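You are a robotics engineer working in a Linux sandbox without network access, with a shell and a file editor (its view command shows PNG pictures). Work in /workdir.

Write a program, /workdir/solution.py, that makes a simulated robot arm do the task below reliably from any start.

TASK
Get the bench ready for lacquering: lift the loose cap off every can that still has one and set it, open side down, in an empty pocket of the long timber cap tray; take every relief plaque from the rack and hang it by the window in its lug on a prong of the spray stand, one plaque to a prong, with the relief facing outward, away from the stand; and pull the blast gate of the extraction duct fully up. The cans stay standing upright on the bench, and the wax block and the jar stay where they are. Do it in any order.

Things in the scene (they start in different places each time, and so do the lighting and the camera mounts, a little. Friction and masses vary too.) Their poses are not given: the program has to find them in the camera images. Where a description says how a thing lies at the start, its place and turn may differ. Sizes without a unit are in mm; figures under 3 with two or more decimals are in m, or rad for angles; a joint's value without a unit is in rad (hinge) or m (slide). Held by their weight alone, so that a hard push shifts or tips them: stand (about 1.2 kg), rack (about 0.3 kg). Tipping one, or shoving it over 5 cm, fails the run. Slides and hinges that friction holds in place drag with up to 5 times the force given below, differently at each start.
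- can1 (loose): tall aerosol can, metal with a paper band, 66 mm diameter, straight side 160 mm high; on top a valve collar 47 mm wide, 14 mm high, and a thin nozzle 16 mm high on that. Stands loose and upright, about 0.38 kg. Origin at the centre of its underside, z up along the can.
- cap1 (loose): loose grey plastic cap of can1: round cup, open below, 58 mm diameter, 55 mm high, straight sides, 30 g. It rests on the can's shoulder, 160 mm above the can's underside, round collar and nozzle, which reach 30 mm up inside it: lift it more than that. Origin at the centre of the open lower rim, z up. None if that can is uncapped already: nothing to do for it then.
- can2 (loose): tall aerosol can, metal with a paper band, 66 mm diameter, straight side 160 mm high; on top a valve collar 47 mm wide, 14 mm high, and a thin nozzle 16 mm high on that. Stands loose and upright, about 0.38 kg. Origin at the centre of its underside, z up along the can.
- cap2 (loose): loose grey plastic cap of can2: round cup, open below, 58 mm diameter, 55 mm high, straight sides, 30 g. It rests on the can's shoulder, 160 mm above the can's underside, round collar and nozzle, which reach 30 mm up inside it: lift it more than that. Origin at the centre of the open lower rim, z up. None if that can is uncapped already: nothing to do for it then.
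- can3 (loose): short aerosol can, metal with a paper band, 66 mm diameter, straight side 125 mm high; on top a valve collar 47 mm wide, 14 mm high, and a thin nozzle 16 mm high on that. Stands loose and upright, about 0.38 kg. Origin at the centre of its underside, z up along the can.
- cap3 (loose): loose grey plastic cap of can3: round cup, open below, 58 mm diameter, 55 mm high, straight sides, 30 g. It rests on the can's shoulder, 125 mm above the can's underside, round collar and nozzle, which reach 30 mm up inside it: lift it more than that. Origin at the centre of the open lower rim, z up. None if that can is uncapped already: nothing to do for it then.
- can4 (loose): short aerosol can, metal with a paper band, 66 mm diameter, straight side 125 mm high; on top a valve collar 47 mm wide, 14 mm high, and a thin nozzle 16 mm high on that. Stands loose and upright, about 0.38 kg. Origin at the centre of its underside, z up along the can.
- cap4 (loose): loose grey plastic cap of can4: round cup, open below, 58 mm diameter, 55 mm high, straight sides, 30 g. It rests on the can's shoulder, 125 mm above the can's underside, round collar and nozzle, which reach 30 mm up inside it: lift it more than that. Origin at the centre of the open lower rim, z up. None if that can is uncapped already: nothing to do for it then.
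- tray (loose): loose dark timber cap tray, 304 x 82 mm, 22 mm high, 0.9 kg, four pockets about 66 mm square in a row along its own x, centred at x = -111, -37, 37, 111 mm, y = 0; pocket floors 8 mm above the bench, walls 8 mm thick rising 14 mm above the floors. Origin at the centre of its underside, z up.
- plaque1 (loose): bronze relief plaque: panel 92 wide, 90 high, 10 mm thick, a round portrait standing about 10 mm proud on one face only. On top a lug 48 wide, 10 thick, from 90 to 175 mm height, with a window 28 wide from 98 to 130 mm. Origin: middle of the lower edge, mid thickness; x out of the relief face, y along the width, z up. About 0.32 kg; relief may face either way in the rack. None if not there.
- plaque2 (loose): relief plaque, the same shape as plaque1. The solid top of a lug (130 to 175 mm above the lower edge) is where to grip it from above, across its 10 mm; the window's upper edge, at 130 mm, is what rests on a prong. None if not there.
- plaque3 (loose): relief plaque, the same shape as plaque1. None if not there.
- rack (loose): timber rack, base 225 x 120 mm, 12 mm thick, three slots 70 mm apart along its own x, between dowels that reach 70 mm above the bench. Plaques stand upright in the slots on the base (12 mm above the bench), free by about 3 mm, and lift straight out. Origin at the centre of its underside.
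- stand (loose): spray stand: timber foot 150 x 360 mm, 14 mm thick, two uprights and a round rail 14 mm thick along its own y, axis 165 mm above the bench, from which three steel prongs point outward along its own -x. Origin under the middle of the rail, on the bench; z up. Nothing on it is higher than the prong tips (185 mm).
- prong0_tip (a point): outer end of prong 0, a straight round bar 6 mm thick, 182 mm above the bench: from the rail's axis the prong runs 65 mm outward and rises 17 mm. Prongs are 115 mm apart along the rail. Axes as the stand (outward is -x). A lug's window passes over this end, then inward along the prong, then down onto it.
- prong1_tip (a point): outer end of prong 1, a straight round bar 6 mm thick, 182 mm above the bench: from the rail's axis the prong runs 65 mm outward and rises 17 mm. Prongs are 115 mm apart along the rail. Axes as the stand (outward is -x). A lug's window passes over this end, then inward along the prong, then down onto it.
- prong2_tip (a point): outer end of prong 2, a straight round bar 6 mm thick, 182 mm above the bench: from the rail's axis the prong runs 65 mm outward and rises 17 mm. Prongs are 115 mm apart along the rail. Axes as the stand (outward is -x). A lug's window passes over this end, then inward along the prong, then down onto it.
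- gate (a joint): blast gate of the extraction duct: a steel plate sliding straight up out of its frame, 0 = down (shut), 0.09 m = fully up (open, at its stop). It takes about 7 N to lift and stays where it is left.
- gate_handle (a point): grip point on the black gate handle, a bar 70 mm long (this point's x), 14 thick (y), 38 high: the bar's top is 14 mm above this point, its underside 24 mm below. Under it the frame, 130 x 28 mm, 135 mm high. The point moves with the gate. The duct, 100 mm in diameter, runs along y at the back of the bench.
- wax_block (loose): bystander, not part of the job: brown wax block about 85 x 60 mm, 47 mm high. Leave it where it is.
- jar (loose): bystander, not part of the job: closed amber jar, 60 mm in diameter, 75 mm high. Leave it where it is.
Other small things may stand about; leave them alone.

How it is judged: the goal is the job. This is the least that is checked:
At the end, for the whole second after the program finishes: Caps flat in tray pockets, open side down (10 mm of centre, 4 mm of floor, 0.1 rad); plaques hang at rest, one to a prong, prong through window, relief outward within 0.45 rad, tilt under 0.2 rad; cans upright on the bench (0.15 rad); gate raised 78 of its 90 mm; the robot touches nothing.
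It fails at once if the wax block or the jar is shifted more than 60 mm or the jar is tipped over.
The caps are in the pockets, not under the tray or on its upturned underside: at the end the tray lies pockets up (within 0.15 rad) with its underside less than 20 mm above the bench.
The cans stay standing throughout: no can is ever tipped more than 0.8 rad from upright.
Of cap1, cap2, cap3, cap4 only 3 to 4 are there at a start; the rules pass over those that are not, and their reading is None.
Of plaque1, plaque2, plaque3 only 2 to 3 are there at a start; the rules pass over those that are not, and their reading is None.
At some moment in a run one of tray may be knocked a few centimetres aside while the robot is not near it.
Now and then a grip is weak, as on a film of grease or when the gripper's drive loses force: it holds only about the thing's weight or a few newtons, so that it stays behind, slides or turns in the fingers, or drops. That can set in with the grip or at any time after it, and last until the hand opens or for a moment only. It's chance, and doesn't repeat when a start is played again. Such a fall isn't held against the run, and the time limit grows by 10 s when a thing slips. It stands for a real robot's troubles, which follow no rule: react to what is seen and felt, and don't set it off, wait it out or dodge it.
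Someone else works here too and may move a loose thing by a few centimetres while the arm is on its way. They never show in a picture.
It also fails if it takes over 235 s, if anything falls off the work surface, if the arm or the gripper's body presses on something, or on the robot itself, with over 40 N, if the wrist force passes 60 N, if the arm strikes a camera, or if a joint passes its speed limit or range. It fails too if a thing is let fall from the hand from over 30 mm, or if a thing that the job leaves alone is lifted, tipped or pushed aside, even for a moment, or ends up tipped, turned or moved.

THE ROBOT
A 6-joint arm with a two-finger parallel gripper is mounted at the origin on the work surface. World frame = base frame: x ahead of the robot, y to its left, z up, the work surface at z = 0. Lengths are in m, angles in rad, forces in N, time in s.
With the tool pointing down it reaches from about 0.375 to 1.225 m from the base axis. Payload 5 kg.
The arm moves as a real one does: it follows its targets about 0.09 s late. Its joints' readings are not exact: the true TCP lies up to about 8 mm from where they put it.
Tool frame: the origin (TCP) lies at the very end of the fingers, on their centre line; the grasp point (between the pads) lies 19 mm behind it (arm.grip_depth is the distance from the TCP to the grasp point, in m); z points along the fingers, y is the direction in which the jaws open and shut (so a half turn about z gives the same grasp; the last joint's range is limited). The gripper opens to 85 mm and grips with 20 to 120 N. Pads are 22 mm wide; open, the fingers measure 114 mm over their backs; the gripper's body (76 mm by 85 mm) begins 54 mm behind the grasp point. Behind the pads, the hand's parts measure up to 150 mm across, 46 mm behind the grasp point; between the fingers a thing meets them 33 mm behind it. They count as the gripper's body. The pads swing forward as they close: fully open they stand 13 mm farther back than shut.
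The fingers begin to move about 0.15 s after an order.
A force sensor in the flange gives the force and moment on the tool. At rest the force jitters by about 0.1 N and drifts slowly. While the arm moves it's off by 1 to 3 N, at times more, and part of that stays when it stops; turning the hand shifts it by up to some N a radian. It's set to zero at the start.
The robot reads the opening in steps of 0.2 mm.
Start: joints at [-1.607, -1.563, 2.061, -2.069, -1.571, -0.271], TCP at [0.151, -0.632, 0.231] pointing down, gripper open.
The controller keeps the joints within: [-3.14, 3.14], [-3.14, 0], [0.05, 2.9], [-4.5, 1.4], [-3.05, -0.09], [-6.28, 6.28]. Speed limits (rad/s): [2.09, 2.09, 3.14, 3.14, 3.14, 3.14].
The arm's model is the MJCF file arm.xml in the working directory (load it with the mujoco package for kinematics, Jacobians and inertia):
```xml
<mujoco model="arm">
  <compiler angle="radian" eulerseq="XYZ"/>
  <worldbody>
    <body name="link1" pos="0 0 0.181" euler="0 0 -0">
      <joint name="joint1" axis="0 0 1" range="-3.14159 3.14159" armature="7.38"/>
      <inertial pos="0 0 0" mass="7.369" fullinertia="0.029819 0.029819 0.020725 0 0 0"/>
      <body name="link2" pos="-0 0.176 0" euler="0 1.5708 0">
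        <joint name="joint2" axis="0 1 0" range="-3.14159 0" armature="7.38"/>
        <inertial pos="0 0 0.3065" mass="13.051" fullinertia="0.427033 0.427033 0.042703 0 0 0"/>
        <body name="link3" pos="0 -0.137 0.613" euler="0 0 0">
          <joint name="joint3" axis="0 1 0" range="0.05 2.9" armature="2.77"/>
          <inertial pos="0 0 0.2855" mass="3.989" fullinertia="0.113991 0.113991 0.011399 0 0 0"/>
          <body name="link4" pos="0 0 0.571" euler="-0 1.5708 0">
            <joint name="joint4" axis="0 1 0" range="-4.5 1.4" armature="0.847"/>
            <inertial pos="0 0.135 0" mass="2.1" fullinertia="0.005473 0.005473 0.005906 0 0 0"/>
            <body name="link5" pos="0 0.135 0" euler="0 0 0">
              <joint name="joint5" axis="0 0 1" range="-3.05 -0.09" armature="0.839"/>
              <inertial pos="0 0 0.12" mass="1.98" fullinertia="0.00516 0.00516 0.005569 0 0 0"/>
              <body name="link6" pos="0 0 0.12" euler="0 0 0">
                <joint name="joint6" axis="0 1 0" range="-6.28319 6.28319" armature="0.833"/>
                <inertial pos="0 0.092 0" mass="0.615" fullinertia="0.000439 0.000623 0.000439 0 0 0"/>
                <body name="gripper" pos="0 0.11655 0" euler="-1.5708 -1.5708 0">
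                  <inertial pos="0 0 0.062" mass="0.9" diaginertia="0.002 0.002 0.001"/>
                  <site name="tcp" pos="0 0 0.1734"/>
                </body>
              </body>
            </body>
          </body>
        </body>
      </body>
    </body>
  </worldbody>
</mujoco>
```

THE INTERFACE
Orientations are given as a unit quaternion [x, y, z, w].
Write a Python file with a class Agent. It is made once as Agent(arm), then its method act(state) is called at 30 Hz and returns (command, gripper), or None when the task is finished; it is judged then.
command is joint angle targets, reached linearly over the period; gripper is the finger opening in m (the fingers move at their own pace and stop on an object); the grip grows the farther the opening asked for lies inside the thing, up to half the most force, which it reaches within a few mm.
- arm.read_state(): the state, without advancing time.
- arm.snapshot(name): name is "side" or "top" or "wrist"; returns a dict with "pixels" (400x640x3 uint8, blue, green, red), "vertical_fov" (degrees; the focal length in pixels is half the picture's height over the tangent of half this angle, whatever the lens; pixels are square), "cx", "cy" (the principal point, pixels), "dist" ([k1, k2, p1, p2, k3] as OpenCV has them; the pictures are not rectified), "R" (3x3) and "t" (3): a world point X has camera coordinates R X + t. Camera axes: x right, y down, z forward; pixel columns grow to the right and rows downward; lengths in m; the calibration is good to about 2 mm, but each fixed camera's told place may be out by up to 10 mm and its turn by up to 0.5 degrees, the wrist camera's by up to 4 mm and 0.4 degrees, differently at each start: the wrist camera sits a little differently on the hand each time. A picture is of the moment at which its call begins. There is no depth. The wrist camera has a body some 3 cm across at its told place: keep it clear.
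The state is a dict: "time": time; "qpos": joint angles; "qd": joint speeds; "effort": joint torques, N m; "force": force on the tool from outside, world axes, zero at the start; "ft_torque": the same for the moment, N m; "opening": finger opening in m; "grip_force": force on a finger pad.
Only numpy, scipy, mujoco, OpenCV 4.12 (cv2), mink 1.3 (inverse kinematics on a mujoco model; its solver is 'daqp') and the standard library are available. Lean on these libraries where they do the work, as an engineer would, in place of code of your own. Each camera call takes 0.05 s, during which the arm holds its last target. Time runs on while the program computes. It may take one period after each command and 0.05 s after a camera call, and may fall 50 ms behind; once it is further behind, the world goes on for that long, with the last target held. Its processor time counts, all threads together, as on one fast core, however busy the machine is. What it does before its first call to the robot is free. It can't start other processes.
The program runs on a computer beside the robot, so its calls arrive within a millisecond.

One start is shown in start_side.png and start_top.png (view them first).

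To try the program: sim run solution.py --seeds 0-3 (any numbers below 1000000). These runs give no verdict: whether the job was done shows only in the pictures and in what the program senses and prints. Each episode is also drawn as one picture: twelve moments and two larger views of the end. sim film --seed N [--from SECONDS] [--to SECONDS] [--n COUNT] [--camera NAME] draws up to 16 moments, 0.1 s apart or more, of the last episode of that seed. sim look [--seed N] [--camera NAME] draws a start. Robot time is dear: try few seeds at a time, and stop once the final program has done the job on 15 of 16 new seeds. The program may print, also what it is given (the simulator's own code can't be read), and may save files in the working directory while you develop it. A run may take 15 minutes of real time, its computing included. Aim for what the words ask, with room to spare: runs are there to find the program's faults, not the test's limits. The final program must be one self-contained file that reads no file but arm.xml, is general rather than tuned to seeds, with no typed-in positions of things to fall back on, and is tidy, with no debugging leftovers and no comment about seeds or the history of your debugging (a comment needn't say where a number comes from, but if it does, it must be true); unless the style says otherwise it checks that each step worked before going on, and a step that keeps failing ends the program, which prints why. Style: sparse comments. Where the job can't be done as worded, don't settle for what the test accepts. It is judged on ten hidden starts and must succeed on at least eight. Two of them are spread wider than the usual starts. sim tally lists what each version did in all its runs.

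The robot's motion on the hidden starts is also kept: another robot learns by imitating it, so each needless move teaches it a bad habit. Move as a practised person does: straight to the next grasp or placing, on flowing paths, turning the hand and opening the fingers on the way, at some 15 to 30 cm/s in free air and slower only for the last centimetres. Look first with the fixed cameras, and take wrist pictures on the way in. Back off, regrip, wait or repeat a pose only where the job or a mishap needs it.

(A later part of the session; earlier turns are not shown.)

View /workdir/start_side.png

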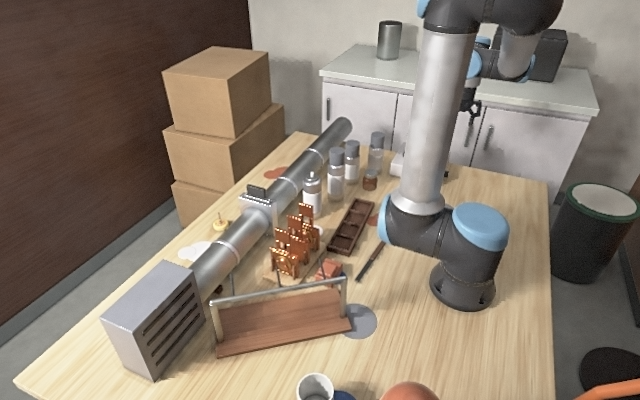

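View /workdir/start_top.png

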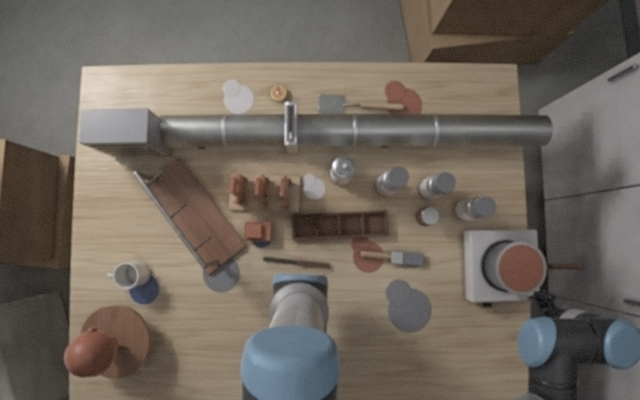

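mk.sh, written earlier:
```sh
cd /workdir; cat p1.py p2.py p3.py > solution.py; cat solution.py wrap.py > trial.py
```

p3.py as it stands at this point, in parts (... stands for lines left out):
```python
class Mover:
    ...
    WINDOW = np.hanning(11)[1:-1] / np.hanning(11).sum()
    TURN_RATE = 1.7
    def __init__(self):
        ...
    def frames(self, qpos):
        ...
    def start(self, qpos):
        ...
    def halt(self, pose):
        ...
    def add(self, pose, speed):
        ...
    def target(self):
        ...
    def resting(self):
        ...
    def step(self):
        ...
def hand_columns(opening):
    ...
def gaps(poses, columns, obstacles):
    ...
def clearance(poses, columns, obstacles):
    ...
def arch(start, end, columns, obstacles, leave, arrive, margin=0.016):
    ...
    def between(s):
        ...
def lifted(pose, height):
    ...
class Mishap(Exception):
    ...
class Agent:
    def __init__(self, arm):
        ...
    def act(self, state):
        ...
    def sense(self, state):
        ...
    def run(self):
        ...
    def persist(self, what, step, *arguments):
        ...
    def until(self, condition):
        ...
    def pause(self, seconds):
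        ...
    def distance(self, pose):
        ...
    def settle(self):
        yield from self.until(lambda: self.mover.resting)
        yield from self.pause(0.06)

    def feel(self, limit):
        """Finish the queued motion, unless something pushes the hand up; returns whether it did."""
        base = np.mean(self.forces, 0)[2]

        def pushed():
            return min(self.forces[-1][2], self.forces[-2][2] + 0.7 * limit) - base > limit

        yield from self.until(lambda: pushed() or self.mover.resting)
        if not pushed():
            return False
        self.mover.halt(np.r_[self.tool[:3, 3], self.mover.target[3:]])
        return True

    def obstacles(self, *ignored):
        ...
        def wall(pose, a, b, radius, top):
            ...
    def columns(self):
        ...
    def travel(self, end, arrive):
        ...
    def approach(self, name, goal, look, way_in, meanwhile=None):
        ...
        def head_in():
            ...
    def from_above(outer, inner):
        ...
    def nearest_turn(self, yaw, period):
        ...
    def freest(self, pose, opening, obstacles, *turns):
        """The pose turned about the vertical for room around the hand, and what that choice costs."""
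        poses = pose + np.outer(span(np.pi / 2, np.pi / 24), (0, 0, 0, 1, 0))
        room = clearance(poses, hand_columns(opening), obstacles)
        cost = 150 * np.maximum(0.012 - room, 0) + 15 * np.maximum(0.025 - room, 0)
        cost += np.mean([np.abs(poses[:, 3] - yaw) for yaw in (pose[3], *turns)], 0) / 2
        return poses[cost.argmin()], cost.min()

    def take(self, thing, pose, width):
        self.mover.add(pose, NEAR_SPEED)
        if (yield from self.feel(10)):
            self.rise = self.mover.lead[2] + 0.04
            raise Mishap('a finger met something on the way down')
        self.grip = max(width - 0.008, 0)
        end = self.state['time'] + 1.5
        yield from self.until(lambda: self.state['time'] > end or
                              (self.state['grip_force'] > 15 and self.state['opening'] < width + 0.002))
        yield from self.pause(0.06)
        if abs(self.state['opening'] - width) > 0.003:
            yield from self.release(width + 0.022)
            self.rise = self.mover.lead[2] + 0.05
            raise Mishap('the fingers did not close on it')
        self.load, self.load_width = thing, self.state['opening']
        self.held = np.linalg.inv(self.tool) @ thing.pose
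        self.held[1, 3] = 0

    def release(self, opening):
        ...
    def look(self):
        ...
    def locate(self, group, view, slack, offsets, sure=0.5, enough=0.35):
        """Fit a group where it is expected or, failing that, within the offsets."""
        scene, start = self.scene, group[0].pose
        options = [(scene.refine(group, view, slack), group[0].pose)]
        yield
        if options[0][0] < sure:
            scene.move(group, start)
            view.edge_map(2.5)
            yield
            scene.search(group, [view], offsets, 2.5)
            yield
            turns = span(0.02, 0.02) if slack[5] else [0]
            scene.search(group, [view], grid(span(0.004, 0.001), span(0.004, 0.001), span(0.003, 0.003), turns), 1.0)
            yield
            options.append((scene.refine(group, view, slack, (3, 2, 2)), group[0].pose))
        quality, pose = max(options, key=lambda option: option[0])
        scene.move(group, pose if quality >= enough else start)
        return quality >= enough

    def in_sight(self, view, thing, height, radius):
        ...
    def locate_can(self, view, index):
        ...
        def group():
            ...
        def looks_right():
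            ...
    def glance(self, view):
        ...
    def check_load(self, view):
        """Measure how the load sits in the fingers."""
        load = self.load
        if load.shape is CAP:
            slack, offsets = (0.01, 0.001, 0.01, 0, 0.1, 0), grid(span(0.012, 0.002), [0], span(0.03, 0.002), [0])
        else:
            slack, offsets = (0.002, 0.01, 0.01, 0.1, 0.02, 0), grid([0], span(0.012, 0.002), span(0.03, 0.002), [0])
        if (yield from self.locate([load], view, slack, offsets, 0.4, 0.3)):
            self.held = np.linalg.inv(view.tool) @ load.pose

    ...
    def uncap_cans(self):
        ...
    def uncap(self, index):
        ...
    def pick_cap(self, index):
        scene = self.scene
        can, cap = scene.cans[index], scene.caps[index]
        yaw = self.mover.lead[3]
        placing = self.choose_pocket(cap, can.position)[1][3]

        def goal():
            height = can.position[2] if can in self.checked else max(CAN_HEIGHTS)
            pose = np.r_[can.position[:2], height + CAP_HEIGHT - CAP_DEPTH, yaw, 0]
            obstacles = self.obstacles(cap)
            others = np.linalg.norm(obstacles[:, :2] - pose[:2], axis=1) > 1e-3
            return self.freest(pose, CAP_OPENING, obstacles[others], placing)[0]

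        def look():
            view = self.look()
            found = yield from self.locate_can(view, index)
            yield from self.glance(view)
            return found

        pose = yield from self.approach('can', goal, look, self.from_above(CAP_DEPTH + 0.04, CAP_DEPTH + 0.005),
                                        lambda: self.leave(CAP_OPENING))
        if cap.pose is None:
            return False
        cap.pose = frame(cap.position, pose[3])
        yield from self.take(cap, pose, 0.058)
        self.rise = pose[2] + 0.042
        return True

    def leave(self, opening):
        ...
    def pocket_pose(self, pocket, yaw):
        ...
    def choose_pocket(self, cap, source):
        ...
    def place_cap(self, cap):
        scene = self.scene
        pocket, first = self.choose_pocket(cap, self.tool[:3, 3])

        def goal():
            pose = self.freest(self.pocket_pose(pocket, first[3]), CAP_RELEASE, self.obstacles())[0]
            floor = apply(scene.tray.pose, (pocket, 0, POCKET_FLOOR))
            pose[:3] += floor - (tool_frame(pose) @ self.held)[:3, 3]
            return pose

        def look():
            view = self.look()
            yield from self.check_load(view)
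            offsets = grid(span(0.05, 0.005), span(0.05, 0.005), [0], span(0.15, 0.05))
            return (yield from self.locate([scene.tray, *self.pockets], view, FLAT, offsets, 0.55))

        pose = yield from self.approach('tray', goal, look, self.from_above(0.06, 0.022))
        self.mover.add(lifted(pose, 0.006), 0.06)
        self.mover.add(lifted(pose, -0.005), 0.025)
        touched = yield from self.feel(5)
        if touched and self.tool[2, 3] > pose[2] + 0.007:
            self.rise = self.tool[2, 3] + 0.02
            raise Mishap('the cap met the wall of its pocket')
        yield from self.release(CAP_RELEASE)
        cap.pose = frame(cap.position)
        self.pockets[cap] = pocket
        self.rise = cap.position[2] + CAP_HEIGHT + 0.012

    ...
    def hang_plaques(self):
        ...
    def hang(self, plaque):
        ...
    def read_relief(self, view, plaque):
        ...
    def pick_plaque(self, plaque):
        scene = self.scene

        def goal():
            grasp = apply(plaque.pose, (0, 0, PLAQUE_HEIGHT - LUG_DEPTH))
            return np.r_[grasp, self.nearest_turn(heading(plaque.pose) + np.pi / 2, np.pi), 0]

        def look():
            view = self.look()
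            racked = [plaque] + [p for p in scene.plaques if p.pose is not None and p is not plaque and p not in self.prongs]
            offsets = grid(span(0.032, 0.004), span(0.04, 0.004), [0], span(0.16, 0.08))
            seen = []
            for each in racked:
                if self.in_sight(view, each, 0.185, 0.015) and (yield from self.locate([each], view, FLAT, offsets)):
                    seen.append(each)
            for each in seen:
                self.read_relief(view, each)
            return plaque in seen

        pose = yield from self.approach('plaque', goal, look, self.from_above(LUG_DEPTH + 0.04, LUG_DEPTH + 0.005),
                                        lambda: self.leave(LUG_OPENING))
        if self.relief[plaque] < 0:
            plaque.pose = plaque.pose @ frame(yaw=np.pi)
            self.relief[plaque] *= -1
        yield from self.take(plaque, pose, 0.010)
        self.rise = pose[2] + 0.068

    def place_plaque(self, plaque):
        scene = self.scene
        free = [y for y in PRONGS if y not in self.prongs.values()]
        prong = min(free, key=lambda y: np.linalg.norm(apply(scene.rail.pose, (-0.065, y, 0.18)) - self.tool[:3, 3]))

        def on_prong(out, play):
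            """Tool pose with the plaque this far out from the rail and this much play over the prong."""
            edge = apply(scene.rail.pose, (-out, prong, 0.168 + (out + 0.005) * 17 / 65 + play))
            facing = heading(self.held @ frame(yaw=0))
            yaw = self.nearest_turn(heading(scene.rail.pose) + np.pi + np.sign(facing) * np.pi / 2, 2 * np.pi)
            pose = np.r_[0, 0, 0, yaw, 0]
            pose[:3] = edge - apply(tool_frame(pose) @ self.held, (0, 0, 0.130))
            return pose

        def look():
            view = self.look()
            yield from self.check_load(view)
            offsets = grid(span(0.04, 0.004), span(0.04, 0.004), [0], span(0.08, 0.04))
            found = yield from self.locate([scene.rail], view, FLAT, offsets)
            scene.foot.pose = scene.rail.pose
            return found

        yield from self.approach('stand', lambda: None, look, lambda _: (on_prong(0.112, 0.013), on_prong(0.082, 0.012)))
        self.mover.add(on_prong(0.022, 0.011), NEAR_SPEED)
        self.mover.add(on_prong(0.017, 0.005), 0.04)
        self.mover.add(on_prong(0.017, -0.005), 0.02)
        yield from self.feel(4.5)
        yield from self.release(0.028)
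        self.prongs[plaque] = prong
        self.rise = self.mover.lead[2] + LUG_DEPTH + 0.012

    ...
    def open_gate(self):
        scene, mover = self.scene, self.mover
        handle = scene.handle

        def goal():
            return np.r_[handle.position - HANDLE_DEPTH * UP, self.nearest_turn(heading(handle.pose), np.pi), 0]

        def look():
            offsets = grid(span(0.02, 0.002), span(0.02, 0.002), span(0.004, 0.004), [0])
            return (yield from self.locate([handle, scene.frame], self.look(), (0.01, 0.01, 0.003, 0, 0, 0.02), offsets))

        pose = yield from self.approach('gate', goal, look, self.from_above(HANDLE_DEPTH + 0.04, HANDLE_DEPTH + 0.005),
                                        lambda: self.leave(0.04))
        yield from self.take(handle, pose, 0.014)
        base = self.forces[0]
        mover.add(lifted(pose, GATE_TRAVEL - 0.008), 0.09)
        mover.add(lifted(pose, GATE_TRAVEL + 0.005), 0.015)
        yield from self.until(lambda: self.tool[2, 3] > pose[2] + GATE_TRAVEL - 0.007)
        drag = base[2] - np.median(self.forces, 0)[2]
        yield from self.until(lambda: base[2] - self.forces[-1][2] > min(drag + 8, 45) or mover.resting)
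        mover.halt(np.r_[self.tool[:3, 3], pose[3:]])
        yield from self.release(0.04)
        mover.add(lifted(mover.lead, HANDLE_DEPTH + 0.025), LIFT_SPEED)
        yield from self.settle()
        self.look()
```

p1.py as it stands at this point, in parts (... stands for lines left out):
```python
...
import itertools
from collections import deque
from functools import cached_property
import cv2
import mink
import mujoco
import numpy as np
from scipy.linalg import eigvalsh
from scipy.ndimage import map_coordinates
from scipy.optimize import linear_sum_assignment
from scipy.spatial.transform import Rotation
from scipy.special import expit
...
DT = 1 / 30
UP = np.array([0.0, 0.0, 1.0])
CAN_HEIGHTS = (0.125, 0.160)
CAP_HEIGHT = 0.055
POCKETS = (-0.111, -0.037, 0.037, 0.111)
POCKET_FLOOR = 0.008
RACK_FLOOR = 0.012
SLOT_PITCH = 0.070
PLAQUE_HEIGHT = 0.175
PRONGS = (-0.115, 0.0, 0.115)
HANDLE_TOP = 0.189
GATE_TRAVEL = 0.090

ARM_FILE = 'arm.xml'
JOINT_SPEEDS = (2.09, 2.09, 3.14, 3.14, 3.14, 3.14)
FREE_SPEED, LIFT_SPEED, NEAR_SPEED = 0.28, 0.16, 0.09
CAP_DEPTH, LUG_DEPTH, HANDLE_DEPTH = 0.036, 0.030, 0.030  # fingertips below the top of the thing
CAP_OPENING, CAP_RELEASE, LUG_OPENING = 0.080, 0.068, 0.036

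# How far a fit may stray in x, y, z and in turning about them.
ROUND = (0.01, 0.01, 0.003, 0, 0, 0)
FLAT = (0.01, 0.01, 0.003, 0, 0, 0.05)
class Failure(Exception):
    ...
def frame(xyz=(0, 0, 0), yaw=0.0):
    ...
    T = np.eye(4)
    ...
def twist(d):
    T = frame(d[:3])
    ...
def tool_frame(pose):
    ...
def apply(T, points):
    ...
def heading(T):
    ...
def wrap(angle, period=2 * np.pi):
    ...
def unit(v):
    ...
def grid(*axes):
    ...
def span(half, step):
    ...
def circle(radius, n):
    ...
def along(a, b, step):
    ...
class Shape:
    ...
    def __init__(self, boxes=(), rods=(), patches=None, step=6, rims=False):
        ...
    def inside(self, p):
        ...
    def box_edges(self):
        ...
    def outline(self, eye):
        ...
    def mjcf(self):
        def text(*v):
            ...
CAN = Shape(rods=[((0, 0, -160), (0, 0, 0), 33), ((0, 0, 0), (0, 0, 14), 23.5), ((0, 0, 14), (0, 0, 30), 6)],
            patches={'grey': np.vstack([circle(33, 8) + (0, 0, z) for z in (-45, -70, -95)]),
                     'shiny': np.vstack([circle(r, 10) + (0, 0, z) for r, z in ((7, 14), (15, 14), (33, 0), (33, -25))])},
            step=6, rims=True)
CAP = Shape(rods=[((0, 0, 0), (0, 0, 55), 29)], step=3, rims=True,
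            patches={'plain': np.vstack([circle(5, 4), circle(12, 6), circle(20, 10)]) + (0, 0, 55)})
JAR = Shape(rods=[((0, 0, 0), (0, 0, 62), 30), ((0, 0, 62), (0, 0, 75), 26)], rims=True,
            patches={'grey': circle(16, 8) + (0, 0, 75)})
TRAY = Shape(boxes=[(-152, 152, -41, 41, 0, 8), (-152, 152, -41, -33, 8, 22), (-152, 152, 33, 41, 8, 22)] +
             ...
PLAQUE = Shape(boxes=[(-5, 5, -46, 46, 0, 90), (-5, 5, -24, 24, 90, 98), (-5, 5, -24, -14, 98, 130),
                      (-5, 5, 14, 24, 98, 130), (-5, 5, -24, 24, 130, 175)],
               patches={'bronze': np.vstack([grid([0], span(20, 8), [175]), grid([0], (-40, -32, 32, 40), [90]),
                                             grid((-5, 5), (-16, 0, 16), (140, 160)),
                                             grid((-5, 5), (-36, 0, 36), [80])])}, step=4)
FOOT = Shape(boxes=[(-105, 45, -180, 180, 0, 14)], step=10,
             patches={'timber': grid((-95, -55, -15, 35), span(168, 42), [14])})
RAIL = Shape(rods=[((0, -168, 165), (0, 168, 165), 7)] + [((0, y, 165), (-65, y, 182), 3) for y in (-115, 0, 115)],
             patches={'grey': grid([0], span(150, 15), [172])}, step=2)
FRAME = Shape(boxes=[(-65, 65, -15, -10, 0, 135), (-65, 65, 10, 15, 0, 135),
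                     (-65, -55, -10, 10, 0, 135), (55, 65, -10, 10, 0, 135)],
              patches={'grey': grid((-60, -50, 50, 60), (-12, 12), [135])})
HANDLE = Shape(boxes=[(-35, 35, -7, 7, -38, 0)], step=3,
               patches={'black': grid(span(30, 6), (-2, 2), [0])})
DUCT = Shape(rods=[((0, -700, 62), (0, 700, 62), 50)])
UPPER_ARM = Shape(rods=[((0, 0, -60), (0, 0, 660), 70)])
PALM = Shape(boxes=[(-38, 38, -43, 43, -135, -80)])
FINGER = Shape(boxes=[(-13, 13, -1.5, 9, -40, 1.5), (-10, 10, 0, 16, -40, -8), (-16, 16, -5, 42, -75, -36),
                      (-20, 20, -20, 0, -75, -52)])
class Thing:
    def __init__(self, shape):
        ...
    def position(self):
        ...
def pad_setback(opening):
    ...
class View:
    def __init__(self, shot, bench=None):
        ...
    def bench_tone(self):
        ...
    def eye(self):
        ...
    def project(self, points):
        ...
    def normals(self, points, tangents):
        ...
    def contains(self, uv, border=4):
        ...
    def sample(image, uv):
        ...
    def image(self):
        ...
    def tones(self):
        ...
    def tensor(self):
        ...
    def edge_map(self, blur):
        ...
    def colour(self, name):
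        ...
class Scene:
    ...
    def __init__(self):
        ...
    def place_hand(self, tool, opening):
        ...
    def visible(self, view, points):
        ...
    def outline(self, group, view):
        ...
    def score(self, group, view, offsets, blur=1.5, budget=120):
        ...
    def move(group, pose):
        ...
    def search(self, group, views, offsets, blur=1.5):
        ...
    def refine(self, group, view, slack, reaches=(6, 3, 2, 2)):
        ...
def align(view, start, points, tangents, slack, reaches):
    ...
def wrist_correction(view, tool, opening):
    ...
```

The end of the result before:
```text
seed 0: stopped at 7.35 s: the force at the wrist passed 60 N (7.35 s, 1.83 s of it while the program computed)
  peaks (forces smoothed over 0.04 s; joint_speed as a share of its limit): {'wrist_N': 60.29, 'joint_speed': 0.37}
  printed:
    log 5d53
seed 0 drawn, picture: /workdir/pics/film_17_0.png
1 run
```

```bash
cd /workdir; python show.py 5d53 fi; python show.py 5d53 t 2 9 2
```

View /workdir/v/a.png

```text
3 t=1.98 [ 151. -632.  231.] -1.34
4 t=3.07 [ 365. -556.  259.] -1.84
     CAN 0 [ 482.3 -519.6  124.8] 0.000 q0.59 d [ 2.3 -4.6 -0.2] 
5 t=3.65 [ 477. -521.  232.] -1.99
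     CAN 0 [ 478.4 -520.4  126.9] 0.000 q0.64 d [-3.9 -0.8  2.1] 
6 t=5.80 [ 475. -459.  182.] -1.99
     held CAP [  1.2   0.2 -16.1] tilt [-0.014  0.001] q0.65
     TRAY 11 [ 420.  -278.5   -0.1] 2.035 q0.75 d [-1.8 -3.2 -0.1] 
7 t=6.32 [ 470. -380.  101.] -1.99
     held CAP [  1.6   0.4 -15.3] tilt [-0.004  0.001] q0.67
     TRAY 11 [ 420.1 -279.6    0.4] 2.034 q0.81 d [ 0.1 -1.   0.6] 
2.07 [ 151.2 -632.2  231.4] -1.34 tz231.5 F [ 0.2 -0.2 -0.1] o85.5/80 g0 cpu0 37 pick_cap>approach>until
2.13 [ 151.6 -632.   231.4] -1.34 tz232.2 F [-0.8 -0.1 -0.1] o85.5/80 g0 cpu0 34 pick_cap>approach>until
2.20 [ 154.1 -631.1  231.7] -1.34 tz233.8 F [-3.2 -0.6 -0.4] o84.1/80 g0 cpu0 32 pick_cap>approach>until
2.27 [ 161.5 -628.5  232.6] -1.35 tz236.0 F [-3.  -0.1  0.4] o80.2/80 g0 cpu0 30 pick_cap>approach>until
2.33 [ 174.4 -623.9  234.3] -1.37 tz238.3 F [-0.9  1.5 -0.5] o79.9/80 g0 cpu1 29 pick_cap>approach>until
2.40 [ 190.5 -618.2  236.5] -1.40 tz240.6 F [-0.4 -0.2 -1.5] o79.9/80 g0 cpu0 27 pick_cap>approach>until
2.47 [ 207.7 -612.1  238.8] -1.43 tz242.9 F [ 0.   0.5 -0.1] o79.9/80 g0 cpu1 26 pick_cap>approach>until
2.53 [ 225.2 -605.8  241.2] -1.47 tz245.2 F [-3.3 -0.5  0.4] o79.9/80 g0 cpu1 24 pick_cap>approach>until
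2.60 [ 242.6 -599.6  243.5] -1.51 tz247.6 F [-0.1 -1.7 -0.7] o79.9/80 g0 cpu0 23 pick_cap>approach>until
2.67 [ 260.1 -593.4  245.8] -1.56 tz249.9 F [ 0.8 -0.1 -0.7] o79.9/80 g0 cpu0 22 pick_cap>approach>until
2.73 [ 277.5 -587.1  248.1] -1.60 tz252.2 F [ 2.3  0.6 -2.5] o79.9/80 g0 cpu0 20 pick_cap>approach>until
2.80 [ 295.  -580.9  250.4] -1.65 tz254.5 F [ 2.8 -0.9 -2.2] o79.9/80 g0 cpu0 19 pick_cap>approach>until
2.87 [ 312.4 -574.7  252.8] -1.70 tz256.8 F [ 1.8 -2.1  0.3] o79.9/80 g0 cpu0 18 pick_cap>approach>until
2.93 [ 329.9 -568.5  255.1] -1.75 tz258.9 F [2.5 0.1 0.1] o79.9/80 g0 cpu0 16 pick_cap>approach>until
3.00 [ 347.3 -562.3  257.3] -1.79 tz260.9 F [ 1.2 -3.8  0.5] o79.9/80 g0 cpu0 14 pick_cap>approach>until
3.07 [ 364.8 -556.   259.4] -1.84 tz262.6 F [ 2.4 -0.4  0.2] o79.9/80 g0 cpu73 13 approach>look>locate_can
3.18 [ 387.1 -548.   261.9] -1.89 tz263.5 F [ 0.4 -3.  -1. ] o79.9/80 g0 cpu0 28 pick_cap>approach>until
3.25 [ 400.9 -543.2  262.9] -1.91 tz261.9 F [ 2.2 -2.4  0.8] o79.9/80 g0 cpu0 21 pick_cap>approach>until
3.32 [ 417.1 -537.9  262.9] -1.94 tz257.1 F [ 4.2 -4.   0.5] o79.9/80 g0 cpu0 15 pick_cap>approach>until
3.38 [ 433.4 -532.8  260.5] -1.96 tz250.1 F [ 3.3 -1.8  0. ] o79.9/80 g0 cpu0 9 pick_cap>approach>until
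3.45 [ 448.4 -528.6  255.3] -1.97 tz242.2 F [ 3.2 -1.6  2.1] o79.9/80 g0 cpu0 5 pick_cap>approach>until
3.52 [ 461.2 -525.1  248.2] -1.98 tz233.6 F [ 4.9 -0.9 -0.9] o79.9/80 g0 cpu0 1 pick_cap>approach>until
3.58 [ 471.  -522.6  240.2] -1.99 tz225.0 F [ 4.5 -1.9  0.1] o79.9/80 g0 cpu1 1 approach>pause>until
3.65 [ 477.4 -520.9  231.6] -1.99 tz217.4 F [ 3.7 -1.6 -0.8] o79.9/80 g0 cpu40 1 approach>look>locate_can
3.77 [ 481.4 -519.6  220.8] -1.99 tz210.9 F [ 3.7 -2.3  0.9] o79.9/80 g0 cpu0 2 take>feel>until
3.83 [ 482.1 -519.7  215.6] -1.99 tz204.9 F [ 4.2 -2.4  0.9] o79.9/80 g0 cpu0 2 take>feel>until
3.90 [ 482.1 -519.7  209.5] -1.99 tz199.0 F [ 3.9 -2.5 -0.8] o79.9/80 g0 cpu0 2 take>feel>until
3.97 [ 481.6 -519.7  203.5] -1.99 tz193.2 F [ 3.3 -1.9 -0.4] o79.9/80 g0 cpu0 1 take>feel>until
4.03 [ 480.7 -519.9  197.6] -1.99 tz187.3 F [ 2.9 -1.2  0.8] o79.9/80 g0 cpu0 1 take>feel>until
4.10 [ 479.7 -520.1  191.7] -1.99 tz181.3 F [ 3.7 -2.5  0.1] o79.9/80 g0 cpu1 1 take>feel>until
4.17 [ 478.9 -520.3  185.8] -1.99 tz175.3 F [ 3.1 -2.8  0.1] o79.9/80 g0 cpu0 1 take>feel>until
4.23 [ 478.6 -520.3  179.9] -1.99 tz169.3 F [ 3.8 -3.   0.6] o79.9/80 g0 cpu0 1 take>feel>until
4.30 [ 478.5 -520.4  173.9] -1.99 tz163.3 F [ 4.  -2.2  0.1] o79.9/80 g0 cpu0 1 take>feel>until
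4.37 [ 478.5 -520.4  167.9] -1.99 tz157.3 F [ 2.5 -1.8 -0.8] o79.9/80 g0 cpu0 0 take>feel>until
4.43 [ 478.4 -520.4  161.9] -1.99 tz151.8 F [ 3.  -1.4  0.1] o79.9/80 g0 cpu0 0 take>feel>until
4.50 [ 478.4 -520.4  156. ] -1.99 tz147.8 F [ 3.8 -2.  -0.3] o79.9/80 g0 cpu1 0 take>feel>until
4.57 [ 478.4 -520.3  151. ] -1.99 tz146.2 F [ 4.1 -1.7 -1. ] o79.9/80 g0 cpu0 0 take>feel>until
4.63 [ 478.3 -520.2  147.6] -1.99 tz145.9 F [ 3.5 -1.6 -0.7] o79.9/50 g0 cpu0 0 pick_cap>take>until
4.70 [ 478.3 -520.2  146.2] -1.99 tz145.9 F [ 3.  -1.8 -0.1] o79.9/50 g0 cpu0 0 pick_cap>take>until
4.77 [ 478.4 -520.3  145.9] -1.99 tz145.9 F [ 3.1 -2.1 -0.1] o79.9/50 g0 cpu0 0 pick_cap>take>until
4.83 [ 478.4 -520.3  145.9] -1.99 tz145.9 F [ 3.2 -2.   0. ] o74.3/50 g0 cpu0 0 pick_cap>take>until
4.90 [ 478.4 -520.3  145.9] -1.99 tz145.9 F [ 3.4 -1.7 -0.1] o65.0/50 g0 cpu0 0 pick_cap>take>until
4.97 [ 478.5 -520.5  146.1] -1.99 tz145.9 F [ 3.9 -3.5  5.7] o56.9/50 g64 cpu0 0 take>pause>until
5.03 [ 478.6 -520.7  146.3] -1.99 tz146.0 F [ 2.9 -2.2  3.6] o56.9/50 g64 cpu12 44 place_cap>approach>until
5.10 [ 478.6 -520.6  146.3] -1.99 tz147.6 F [ 3.3 -2.6  2.1] o56.9/50 g64 cpu0 44 place_cap>approach>until
5.17 [ 478.4 -520.4  146.7] -1.99 tz153.0 F [ 2.5 -3.  -1.6] o56.9/50 g64 cpu0 44 place_cap>approach>until
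5.23 [ 478.3 -520.1  149.2] -1.99 tz162.0 F [ 3.7 -2.7 -1.9] o56.9/50 g64 cpu0 44 place_cap>approach>until
5.30 [ 478.2 -520.   155.4] -1.99 tz172.7 F [ 4.5 -2.  -2.8] o56.9/50 g64 cpu0 40 place_cap>approach>until
5.37 [ 478.3 -520.1  164.6] -1.99 tz184.3 F [ 3.2 -1.9 -0.9] o56.9/50 g64 cpu1 34 place_cap>approach>until
5.43 [ 478.4 -519.8  175.4] -1.99 tz195.3 F [ 3.5 -3.1 -1.6] o56.9/50 g64 cpu0 30 place_cap>approach>until
5.50 [ 478.3 -517.4  186.8] -1.99 tz200.6 F [ 2.5 -4.6 -0.4] o56.9/50 g64 cpu0 26 place_cap>approach>until
5.57 [ 478.  -510.5  196. ] -1.99 tz197.7 F [ 2.8 -5.2  2.3] o56.9/50 g64 cpu0 24 place_cap>approach>until
5.63 [ 477.6 -498.3  199.2] -1.99 tz189.4 F [ 2.2 -2.6  2.1] o56.9/50 g64 cpu0 21 place_cap>approach>until
5.70 [ 476.8 -482.9  195.3] -1.99 tz179.5 F [ 3.7 -3.   1.9] o56.9/50 g64 cpu0 18 place_cap>approach>until
5.77 [ 475.9 -466.8  187. ] -1.99 tz169.3 F [ 4.4 -3.2  0.5] o56.9/50 g64 cpu0 15 place_cap>approach>until
5.88 [ 474.2 -442.5  171.6] -1.99 tz158.7 F [ 3.4 -2.6 -0.2] o56.9/50 g64 cpu9 12 approach>look>locate
5.95 [ 474.  -433.2  165.4] -1.99 tz147.3 F [ 5.5 -3.9  2.1] o56.9/50 g64 cpu0 24 place_cap>approach>until
6.02 [ 473.4 -420.1  155.8] -1.99 tz134.8 F [ 3.3 -1.6  1.1] o56.9/50 g64 cpu0 15 place_cap>approach>until
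6.08 [ 472.6 -406.7  144.2] -1.99 tz121.9 F [ 3.5  0.  -0.7] o56.9/50 g64 cpu0 9 place_cap>approach>until
6.15 [ 471.8 -395.4  131.6] -1.99 tz109.5 F [ 3.1 -0.5  0.9] o56.9/50 g64 cpu0 4 place_cap>approach>until
6.22 [ 471.1 -387.1  118.8] -1.99 tz98.3 F [ 3.2 -3.6  0.2] o56.9/50 g64 cpu0 1 approach>pause>until
6.28 [ 470.5 -381.5  106.8] -1.99 tz88.7 F [ 1.8 -1.4 -0.4] o56.9/50 g64 cpu0 1 approach>pause>until
6.40 [ 469.8 -377.2   91.1] -1.99 tz81.0 F [ 2.9 -1.6 -1.6] o56.9/50 g64 cpu9 1 approach>look>locate
6.47 [ 470.  -376.9   85.8] -1.99 tz74.6 F [ 2.6 -2.3  0.5] o56.9/50 g64 cpu0 3 place_cap>feel>until
6.53 [ 470.  -376.7   79.4] -1.99 tz68.6 F [ 2.5 -2.9 -0. ] o56.9/50 g64 cpu0 3 place_cap>feel>until
6.60 [ 470.  -376.6   73.2] -1.99 tz62.6 F [ 3.1 -2.6 -0.3] o56.9/50 g64 cpu0 3 place_cap>feel>until
6.67 [ 470.  -376.7   67.1] -1.99 tz56.6 F [ 4.6 -1.8 -0.3] o56.9/50 g64 cpu0 2 place_cap>feel>until
6.73 [ 470.  -376.9   61.1] -1.99 tz50.8 F [ 3.4 -2.4 -0. ] o56.9/50 g64 cpu0 2 place_cap>feel>until
6.80 [ 470.  -377.    55.2] -1.99 tz45.5 F [ 2.8 -2.1 -0.5] o56.9/50 g64 cpu0 2 place_cap>feel>until
6.87 [ 470.  -377.1   49.6] -1.99 tz41.0 F [ 3.4 -1.3  0.6] o56.9/50 g64 cpu0 2 place_cap>feel>until
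6.93 [ 470.  -377.1   44.6] -1.99 tz37.0 F [ 3.5 -1.6  0.5] o56.9/50 g64 cpu0 1 place_cap>feel>until
7.00 [ 470.  -377.2   40.1] -1.99 tz33.2 F [ 3.3 -1.6 -0.3] o56.9/50 g64 cpu0 1 place_cap>feel>until
7.07 [ 470.  -377.2   36.1] -1.99 tz30.1 F [ 3.  -2.   0.1] o56.9/50 g64 cpu0 1 place_cap>feel>until
7.13 [ 470.  -377.2   32.5] -1.99 tz27.8 F [ 2.9 -1.3  0.5] o56.9/50 g64 cpu0 1 place_cap>feel>until
7.20 [ 470.  -377.2   29.6] -1.99 tz26.1 F [ 3.5 -1.3 -0.4] o56.9/50 g64 cpu0 1 place_cap>feel>until
7.27 [ 470.1 -377.4   27.8] -1.99 tz24.4 F [-3.6  7.4 41.4] o56.9/50 g68 cpu2 1 place_cap>feel>until
7.33 [ 471.1 -378.7   27.6] -1.99 tz27.6 F [-8.  14.  65.1] o56.9/68 g70 cpu0 0 place_cap>release>until
```

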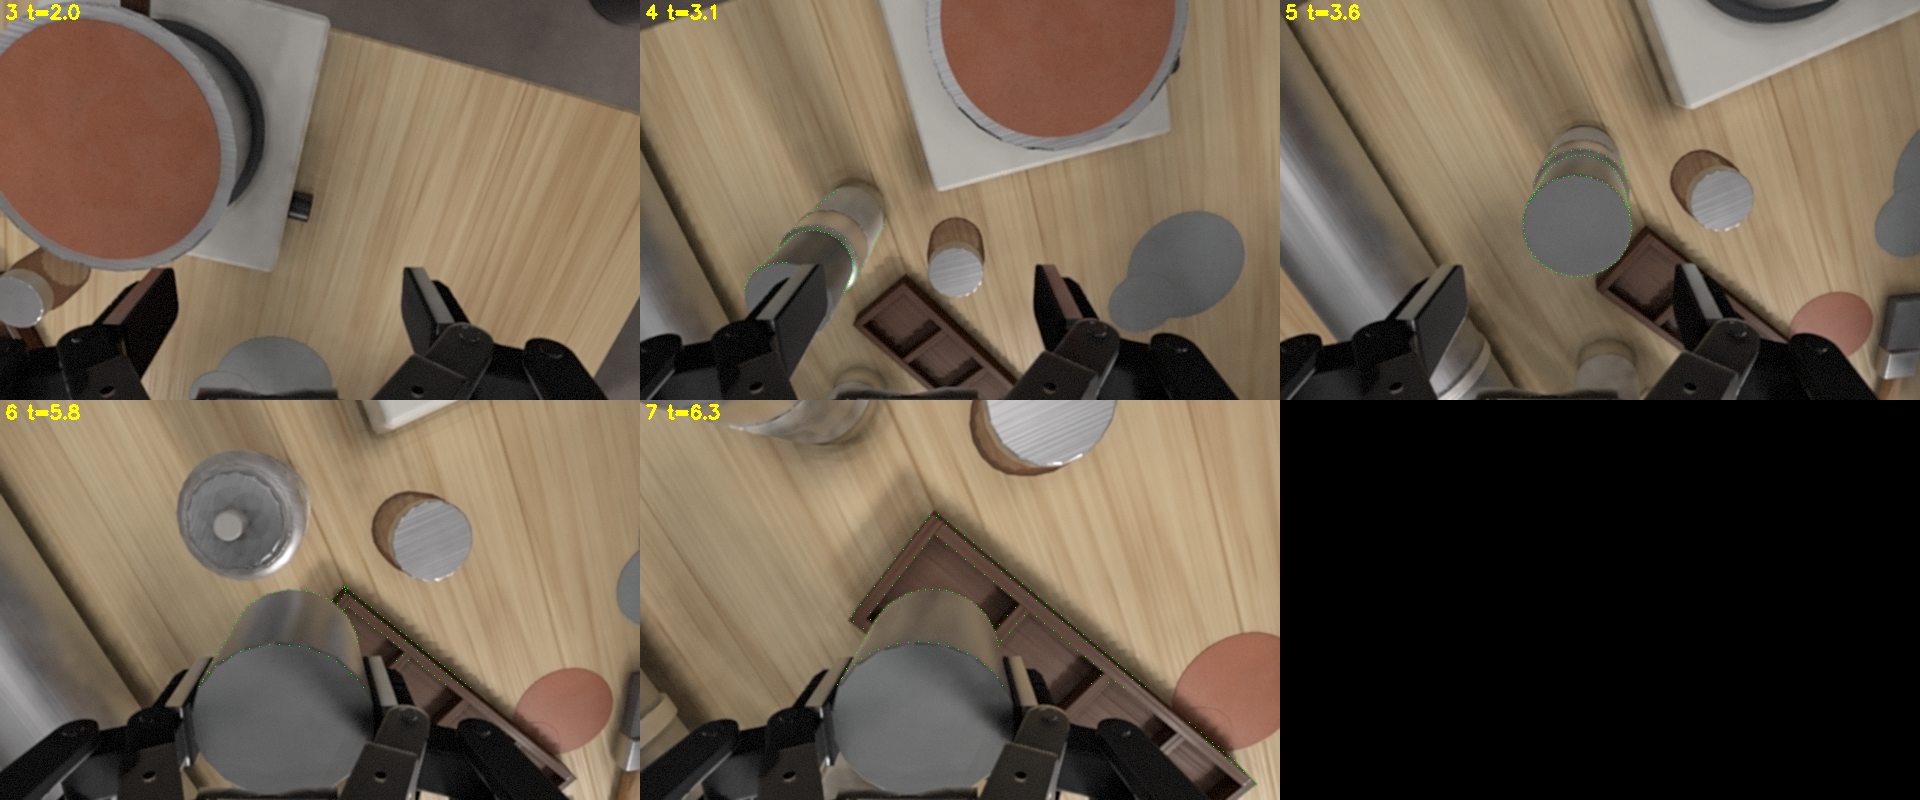

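```bash
cd /workdir; python - <<'E'
s=open('p3.py').read()
def rep(a,b):
    global s
    assert a in s,a
    s=s.replace(a,b)
rep("""            return min(self.forces[-1][2], self.forces[-2][2] + 0.7 * limit) - base > limit
""","""            return self.forces[-1][2] - base > limit
""")
rep("self.mover.halt(np.r_[self.tool[:3, 3], self.mover.target[3:]])\n        return True","self.mover.halt(np.r_[self.tool[:3, 3] + 0.0003 * UP, self.mover.target[3:]])\n        return True")
rep("def take(self, thing, pose, width):","def take(self, thing, pose, width, squeeze):")
rep("self.grip = max(width - 0.008, 0)","self.grip = width - squeeze")
rep("self.state['grip_force'] > 15 and","self.state['grip_force'] > 5 and")
rep("""        yield from self.pause(0.06)
        if abs(self.state['opening'] - width)""","""        yield
        if abs(self.state['opening'] - width)""")
rep("""        self.held[1, 3] = 0
""","""        self.held[:3, 3] *= (1, 0, 1)
        yield from self.check_load(self.look())
""")
rep("""pose, 0.058)
""","""pose, 0.058, 0.0015)
        self.level = cap.position[2] - min(CAN_HEIGHTS, key=lambda h: abs(h - can.position[2]))
""")
rep("pose, 0.010)","pose, 0.010, 0.002)")
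rep("pose, 0.014)","pose, 0.014, 0.003)")
rep("""        if load.shape is CAP:
            slack, offsets = (0.01, 0.001""","""        if load.shape is HANDLE:
            return
        if load.shape is CAP:
            slack, offsets = (0.01, 0.001""")
rep("""        pocket, first = self.choose_pocket""","""        scene.tray.pose = frame((*scene.tray.position[:2], self.level), heading(scene.tray.pose))
        pocket, first = self.choose_pocket""")
rep("view, FLAT, offsets, 0.55))","view, LEVEL, offsets, 0.55))")
rep("span(0.003, 0.003), turns), 1.0)","span(slack[2], 0.003), turns), 1.0)")
rep("span(slack[2], 0.003)","span(min(slack[2], 0.003), 0.003)")
rep("""        self.mover.add(lifted(pose, 0.006), 0.06)
        self.mover.add(lifted(pose, -0.005), 0.025)
        touched = yield from self.feel(5)""","""        self.mover.add(lifted(pose, 0.003), 0.06)
        self.mover.add(lifted(pose, -0.003), CREEP_SPEED)
        touched = yield from self.feel(5)""")
rep("""        self.mover.add(on_prong(0.017, 0.005), 0.04)
        self.mover.add(on_prong(0.017, -0.005), 0.02)""","""        self.mover.add(on_prong(0.017, 0.004), 0.04)
        self.mover.add(on_prong(0.017, -0.005), CREEP_SPEED)""")
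rep("""GATE_TRAVEL - 0.008), 0.09)
        mover.add(lifted(pose, GATE_TRAVEL + 0.005), 0.015)""","""GATE_TRAVEL - 0.003), 0.09)
        mover.add(lifted(pose, GATE_TRAVEL + 0.004), 0.004)""")
rep("GATE_TRAVEL - 0.007)","GATE_TRAVEL - 0.004)")
rep("min(drag + 8, 45)","min(drag + 5, 42)")
rep("mover.halt(np.r_[self.tool[:3, 3], pose[3:]])","mover.halt(np.r_[self.tool[:3, 3] - 0.0003 * UP, pose[3:]])")
open('p3.py','w').write(s)
s=open('p1.py').read()
rep("FREE_SPEED, LIFT_SPEED, NEAR_SPEED = 0.28, 0.16, 0.09","FREE_SPEED, LIFT_SPEED, NEAR_SPEED, CREEP_SPEED = 0.28, 0.16, 0.09, 0.008")
rep("FLAT = (","LEVEL = (0.01, 0.01, 0, 0, 0, 0.05)\nFLAT = (")
open('p1.py','w').write(s)
E
sh mk.sh; time sim run trial.py --seeds 0; python show.py 5d53 f
```

```text
seed 0: stopped at 51.92 s: the force at the wrist passed 60 N (51.92 s, 2.18 s of it while the program computed)
  peaks (forces smoothed over 0.04 s; joint_speed as a share of its limit): {'wrist_N': 67.75, 'joint_speed': 0.61}; upsets: ['tray knocked at 40.4 s']
  printed:
    log 5d53
seed 0 drawn, picture: /workdir/pics/film_18_0.png
1 run
3 t=2.27 [ 151. -632.  231.] -1.34
4 t=3.36 [ 365. -556.  259.] -1.84
     CAN 0 [ 482.3 -519.7  124.8] 0.000 q0.62 d [ 2.3 -4.7 -0.2] 
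5 t=3.94 [ 477. -521.  232.] -1.99
     CAN 0 [ 478.6 -520.5  126.9] 0.000 q0.72 d [-3.7 -0.8  2.1] 
6 t=5.29 [ 479. -521.  146.] -1.99
     held CAP [  1.5   0.3 -13.4] tilt [-0.002  0.   ] q0.44
7 t=6.14 [ 476. -455.  181.] -1.99
     held CAP [  1.4   0.2 -15. ] tilt [-0.013  0.   ] q0.66
     TRAY 11 [ 420.5 -275.5    7.8] 2.008 q0.54 d [-1.3 -0.2  0. ] 
     TRAY 11 [ 392.1 -244.3    7.8] 2.035 q0.18 d [-0.8 -0.4  0. ] 
8 t=6.66 [ 469. -377.  104.] -1.99
     held CAP [  1.9   0.4 -14.2] tilt [-0.009  0.   ] q0.69
     TRAY 11 [ 419.5 -280.     7.8] 2.033 q0.75 d [-1.  -4.5  0. ] 
9 t=8.91 [ 469. -377.   82.] -1.99
     CAP 4 [ 469.2 -378.8   12.6] 0.000 q0.55 d [ 0.2  0.7 -1.3] 
10 t=9.59 [ 485. -323.  238.] -1.91
     CAN 2 [ 518.  -202.3  159.9] 0.000 q0.71 d [-2.  -2.3 -0.1] 
     CAN 2 [ 520. -196.  127.] 0.000 q0.00 d [0. 0. 0.] 
11 t=10.18 [ 518. -208.  268.] -1.73
     CAN 2 [ 515.8 -202.   160.1] 0.000 q0.63 d [-4.2 -2.   0.1] 
     CAN 3 [ 559.8 -286.6  125. ] 0.000 q0.24 d [-0.2 -1.6  0. ] 
     CAN 3 [ 558.7 -290.8  126.4] 0.000 q0.60 d [-1.3 -1.8 -0.6] 
12 t=11.59 [ 516. -202.  179.] -1.60
     held CAP [  0.3   0.5 -15. ] tilt [0.002 0.   ] q0.54
13 t=12.47 [ 441. -232.  209.] -1.60
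     held CAP [  1.    0.6 -15.1] tilt [-0.009  0.   ] q0.73
     TRAY 11 [ 421.1 -280.1    4.3] 2.029 q0.78 d [ 1.6 -0.1  0. ] 
14 t=12.99 [ 404. -246.  105.] -1.60
     held CAP [  1.1   0.5 -15.4] tilt [-0.013  0.   ] q0.79
     TRAY 11 [ 419.9 -278.9    4.3] 2.031 q0.57 d [-1.2  1.1  0. ] 
15 t=15.21 [ 403. -244.   80.] -1.60
     CAP 6 [ 403.7 -245.5    9.7] 0.000 q0.64 d [ 0.2  0.3 -1. ] 
16 t=15.96 [ 480. -191.  236.] -1.60
     CAN 1 [ 577.6 -120.1  159.9] 0.000 q0.26 d [-2.4 -0.1 -0.1] 
     CAN 1 [ 588. -100.  162.] 0.000 q0.00 d [0. 0. 0.] 
17 t=16.51 [ 572. -126.  267.] -1.60
     CAN 1 [ 578.  -116.9  160.8] 0.000 q0.66 d [-2.   3.1  0.8] 
18 t=17.89 [ 578. -117.  180.] -1.60
     held CAP [  0.5   0.3 -14.1] tilt [0.004 0.001] q0.55
19 t=19.01 [ 436. -160.  198.] -1.60
     held CAP [  0.7   0.5 -15.8] tilt [-0.005  0.001] q0.83
     TRAY 11 [ 421.  -279.6    6. ] 2.031 q0.86 d [ 1.1 -0.7  0. ] 
20 t=19.52 [ 373. -179.  108.] -1.60
     held CAP [  1.    0.4 -15.6] tilt [-0.01   0.001] q0.77
     TRAY 11 [ 420.2 -279.9    6. ] 2.031 q0.65 d [-0.8 -0.3  0. ] 
21 t=21.88 [ 371. -180.   80.] -1.60
     CAP 5 [ 370.9 -180.    10.3] 0.000 q0.57 d [-0.   0.4 -1.1] 
22 t=22.59 [ 450. -224.  226.] -1.60
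     CAN 3 [ 559.6 -285.6  124.7] 0.000 q0.38 d [-0.4 -0.6 -0.3] 
     CAN 3 [ 559.2 -290.7  127.2] 0.000 q0.64 d [-0.8 -1.7  0.2] 
     CAN 3 [ 559.6 -285.6  124.7] 0.000 q0.38 d [-0.4 -0.6 -0.3] 
     CAN 3 [ 559.2 -290.7  127.2] 0.000 q0.64 d [-0.8 -1.7  0.2] 
23 t=23.20 [ 550. -279.  260.] -1.60
     CAN 3 [ 558.7 -286.   124.7] 0.000 q0.54 d [-1.3 -1.  -0.3] 
24 t=23.55 [ 559. -286.  233.] -1.60
     CAN 3 [ 557.9 -286.1  124.5] 0.000 q0.35 d [-0.8 -0.1 -0.2] 
     CAN 3 [ 558.6 -289.6  126.6] 0.000 q0.41 d [-0.1  0.4 -0.4] 
25 t=23.80 [ 559. -286.  210.] -1.60
26 t=25.55 [533. 121. 238.] -2.87
     PLAQUE 8 [523.9 244.3  13.2] 1.641 q0.57 d [-1.1  0.3  1.2] 
     PLAQUE 9 [529.9 109.2  12. ] 1.702 q0.33 d [ 0.8 -0.3 -0. ] 
     PLAQUE 9 [532.9 100.5   9. ] 1.556 q0.55 d [1.9 0.  0. ] 
     PLAQUE 10 [527.9 178.   11.8] 1.764 q0.37 d [ 1.2 -1.7 -0.2] 
     PLAQUE 10 [527.9 173.8  12.5] 1.605 q0.66 d [ 0.3 -0.   0.5] 
27 t=26.20 [525. 242. 235.] -3.06
     PLAQUE 8 [524.3 242.4  12.8] 1.611 q0.69 d [ 0.4 -1.9 -0.4] 
     PLAQUE 10 [527.6 172.1  12.6] 1.616 q0.70 d [-0.3 -1.7  0.1] 
28 t=27.55 [524. 242. 158.] -3.10
     held PLAQUE [  -0.2    0.8 -145.4] tilt [ 0.    -0.001] q0.75
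29 t=28.27 [520. 246. 224.] -3.08
     held PLAQUE [  -0.2    0.7 -145.9] tilt [-0.003  0.   ] q0.66
     RAIL 13 [430.6 388.7  -0.6] 1.959 q0.53 d [-0.1  0.8 -0.6] 
30 t=28.58 [484. 275. 230.] -2.81
     held PLAQUE [  -0.5    0.7 -146.2] tilt [-0.002 -0.   ] q0.71
     RAIL 13 [429.5 388.2  -0.7] 1.959 q0.82 d [-1.1 -0.5 -0.1] 
31 t=31.33 [437. 368. 228.] -2.76
     PLAQUE 8 [436.  376.3  42.1] -1.165 q0.48 d [0.3 4.  0. ] [-0.01 -0.02]
     PLAQUE 8 [444.  381.2  45.2] -1.212 q0.25 d [ 0.4 -0.9  0.1] 
32 t=31.75 [475. 287. 246.] -2.92
33 t=32.27 [522. 184. 237.] -3.09
     PLAQUE 10 [528.2 172.4  12.3] 1.621 q0.73 d [ 0.6  0.3 -0.3] 
     PLAQUE 9 [532.3 100.5  10.7] 1.617 q0.72 d [-0.6 -0.   1.7] 
34 t=33.65 [528. 172. 157.] -3.09
     held PLAQUE [  -0.2    0.6 -145.5] tilt [ 0.003 -0.   ] q0.65
35 t=35.93 [560. 272. 231.] -0.45
     held PLAQUE [  -0.5    1.4 -147.6] tilt [-0.002 -0.004] q0.71
     RAIL 13 [429.5 388.2  -0.7] 1.959 q0.00 d [0. 0. 0.] 
     RAIL 13 [483.8 359.5  -3.9] 1.879 q0.28 d [ 0.  -3.3 -0.2] 
36 t=36.48 [574. 314. 227.] 0.34
     held PLAQUE [  -1.1    1.2 -149.1] tilt [-0.013 -0.001] q0.33
     held PLAQUE [  -1.6    2.1 -153.2] tilt [-0.013 -0.006] q0.53
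     RAIL 13 [427.6 389.9  -0.4] 1.961 q0.56 d [-1.9  1.7  0.3] 
37 t=39.80 [544. 408. 235.] 0.38
     PLAQUE 10 [538.8 419.4  38.2] -1.206 q0.39 d [-2.4  0.2 -0.1] [ 0.03 -0.02]
     PLAQUE 10 [532.9 415.9  35.1] -1.208 q0.44 d [-2.2  0.3 -0.2] [ 0.02 -0.01]
38 t=40.55 [537. 220. 246.] 0.14
     PLAQUE 9 [532.  100.8   9.4] 1.618 q0.37 d [-0.3  0.3 -1.3] 
     PLAQUE 9 [529.1 103.9  14.5] 1.630 q0.73 d [0.9 0.6 0.8] 
39 t=41.07 [531. 112. 240.] 0.06
     PLAQUE 9 [527.5 103.7  14.2] 1.620 q0.67 d [-1.5 -0.2 -0.3] 
40 t=42.45 [528. 104. 159.] 0.05
     held PLAQUE [   1.8    0.5 -147.2] tilt [-0.022 -0.   ] q0.57
41 t=44.37 [426. 189. 233.] -1.96
     held PLAQUE [   2.1    0.8 -147.6] tilt [-0.021 -0.001] q0.78
     RAIL 13 [427.8 389.4  -0.5] 1.965 q0.00 d [ 0.2 -0.5 -0.1] 
     RAIL 13 [431.8 385.2  -3.3] 1.907 q0.00 d [ 0. -0.  0.] 
42 t=44.92 [375. 232. 229.] -2.72
     held PLAQUE [   2.2    0.7 -147.6] tilt [-0.021 -0.002] q0.73
     RAIL 13 [430.1 387.2  -0.8] 1.954 q0.55 d [ 2.5 -2.7 -0.4] 
43 t=47.63 [337. 323. 233.] -2.76
     PLAQUE 9 [325.2 334.   42.1] -1.162 q0.40 d [-1.9  7.  -0.1] [ 0.04 -0.03]
     PLAQUE 9 [317.1 322.7  39.4] -1.238 q0.32 d [ 0.4 -3.4  0. ] [0.01 0.03]
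44 t=48.88 [601. 128. 248.] -3.09
     HANDLE 16 [700.6  51.8 189. ] 0.002 q0.41 d [ 0.6 -3.2 -0. ] 
     HANDLE 16 [699.2  47.5 191.9] -0.018 q0.57 d [ 0.2 -0.5 -0.1] 
45 t=49.47 [695.  52. 241.] 3.13
     HANDLE 16 [698.3  48.  192.1] -0.026 q0.50 d [-0.9  0.5  0.2] 
46 t=50.78 [698.  51. 162.] 3.12

real	2m18.662s
user	0m0.051s
sys	0m0.038s
```

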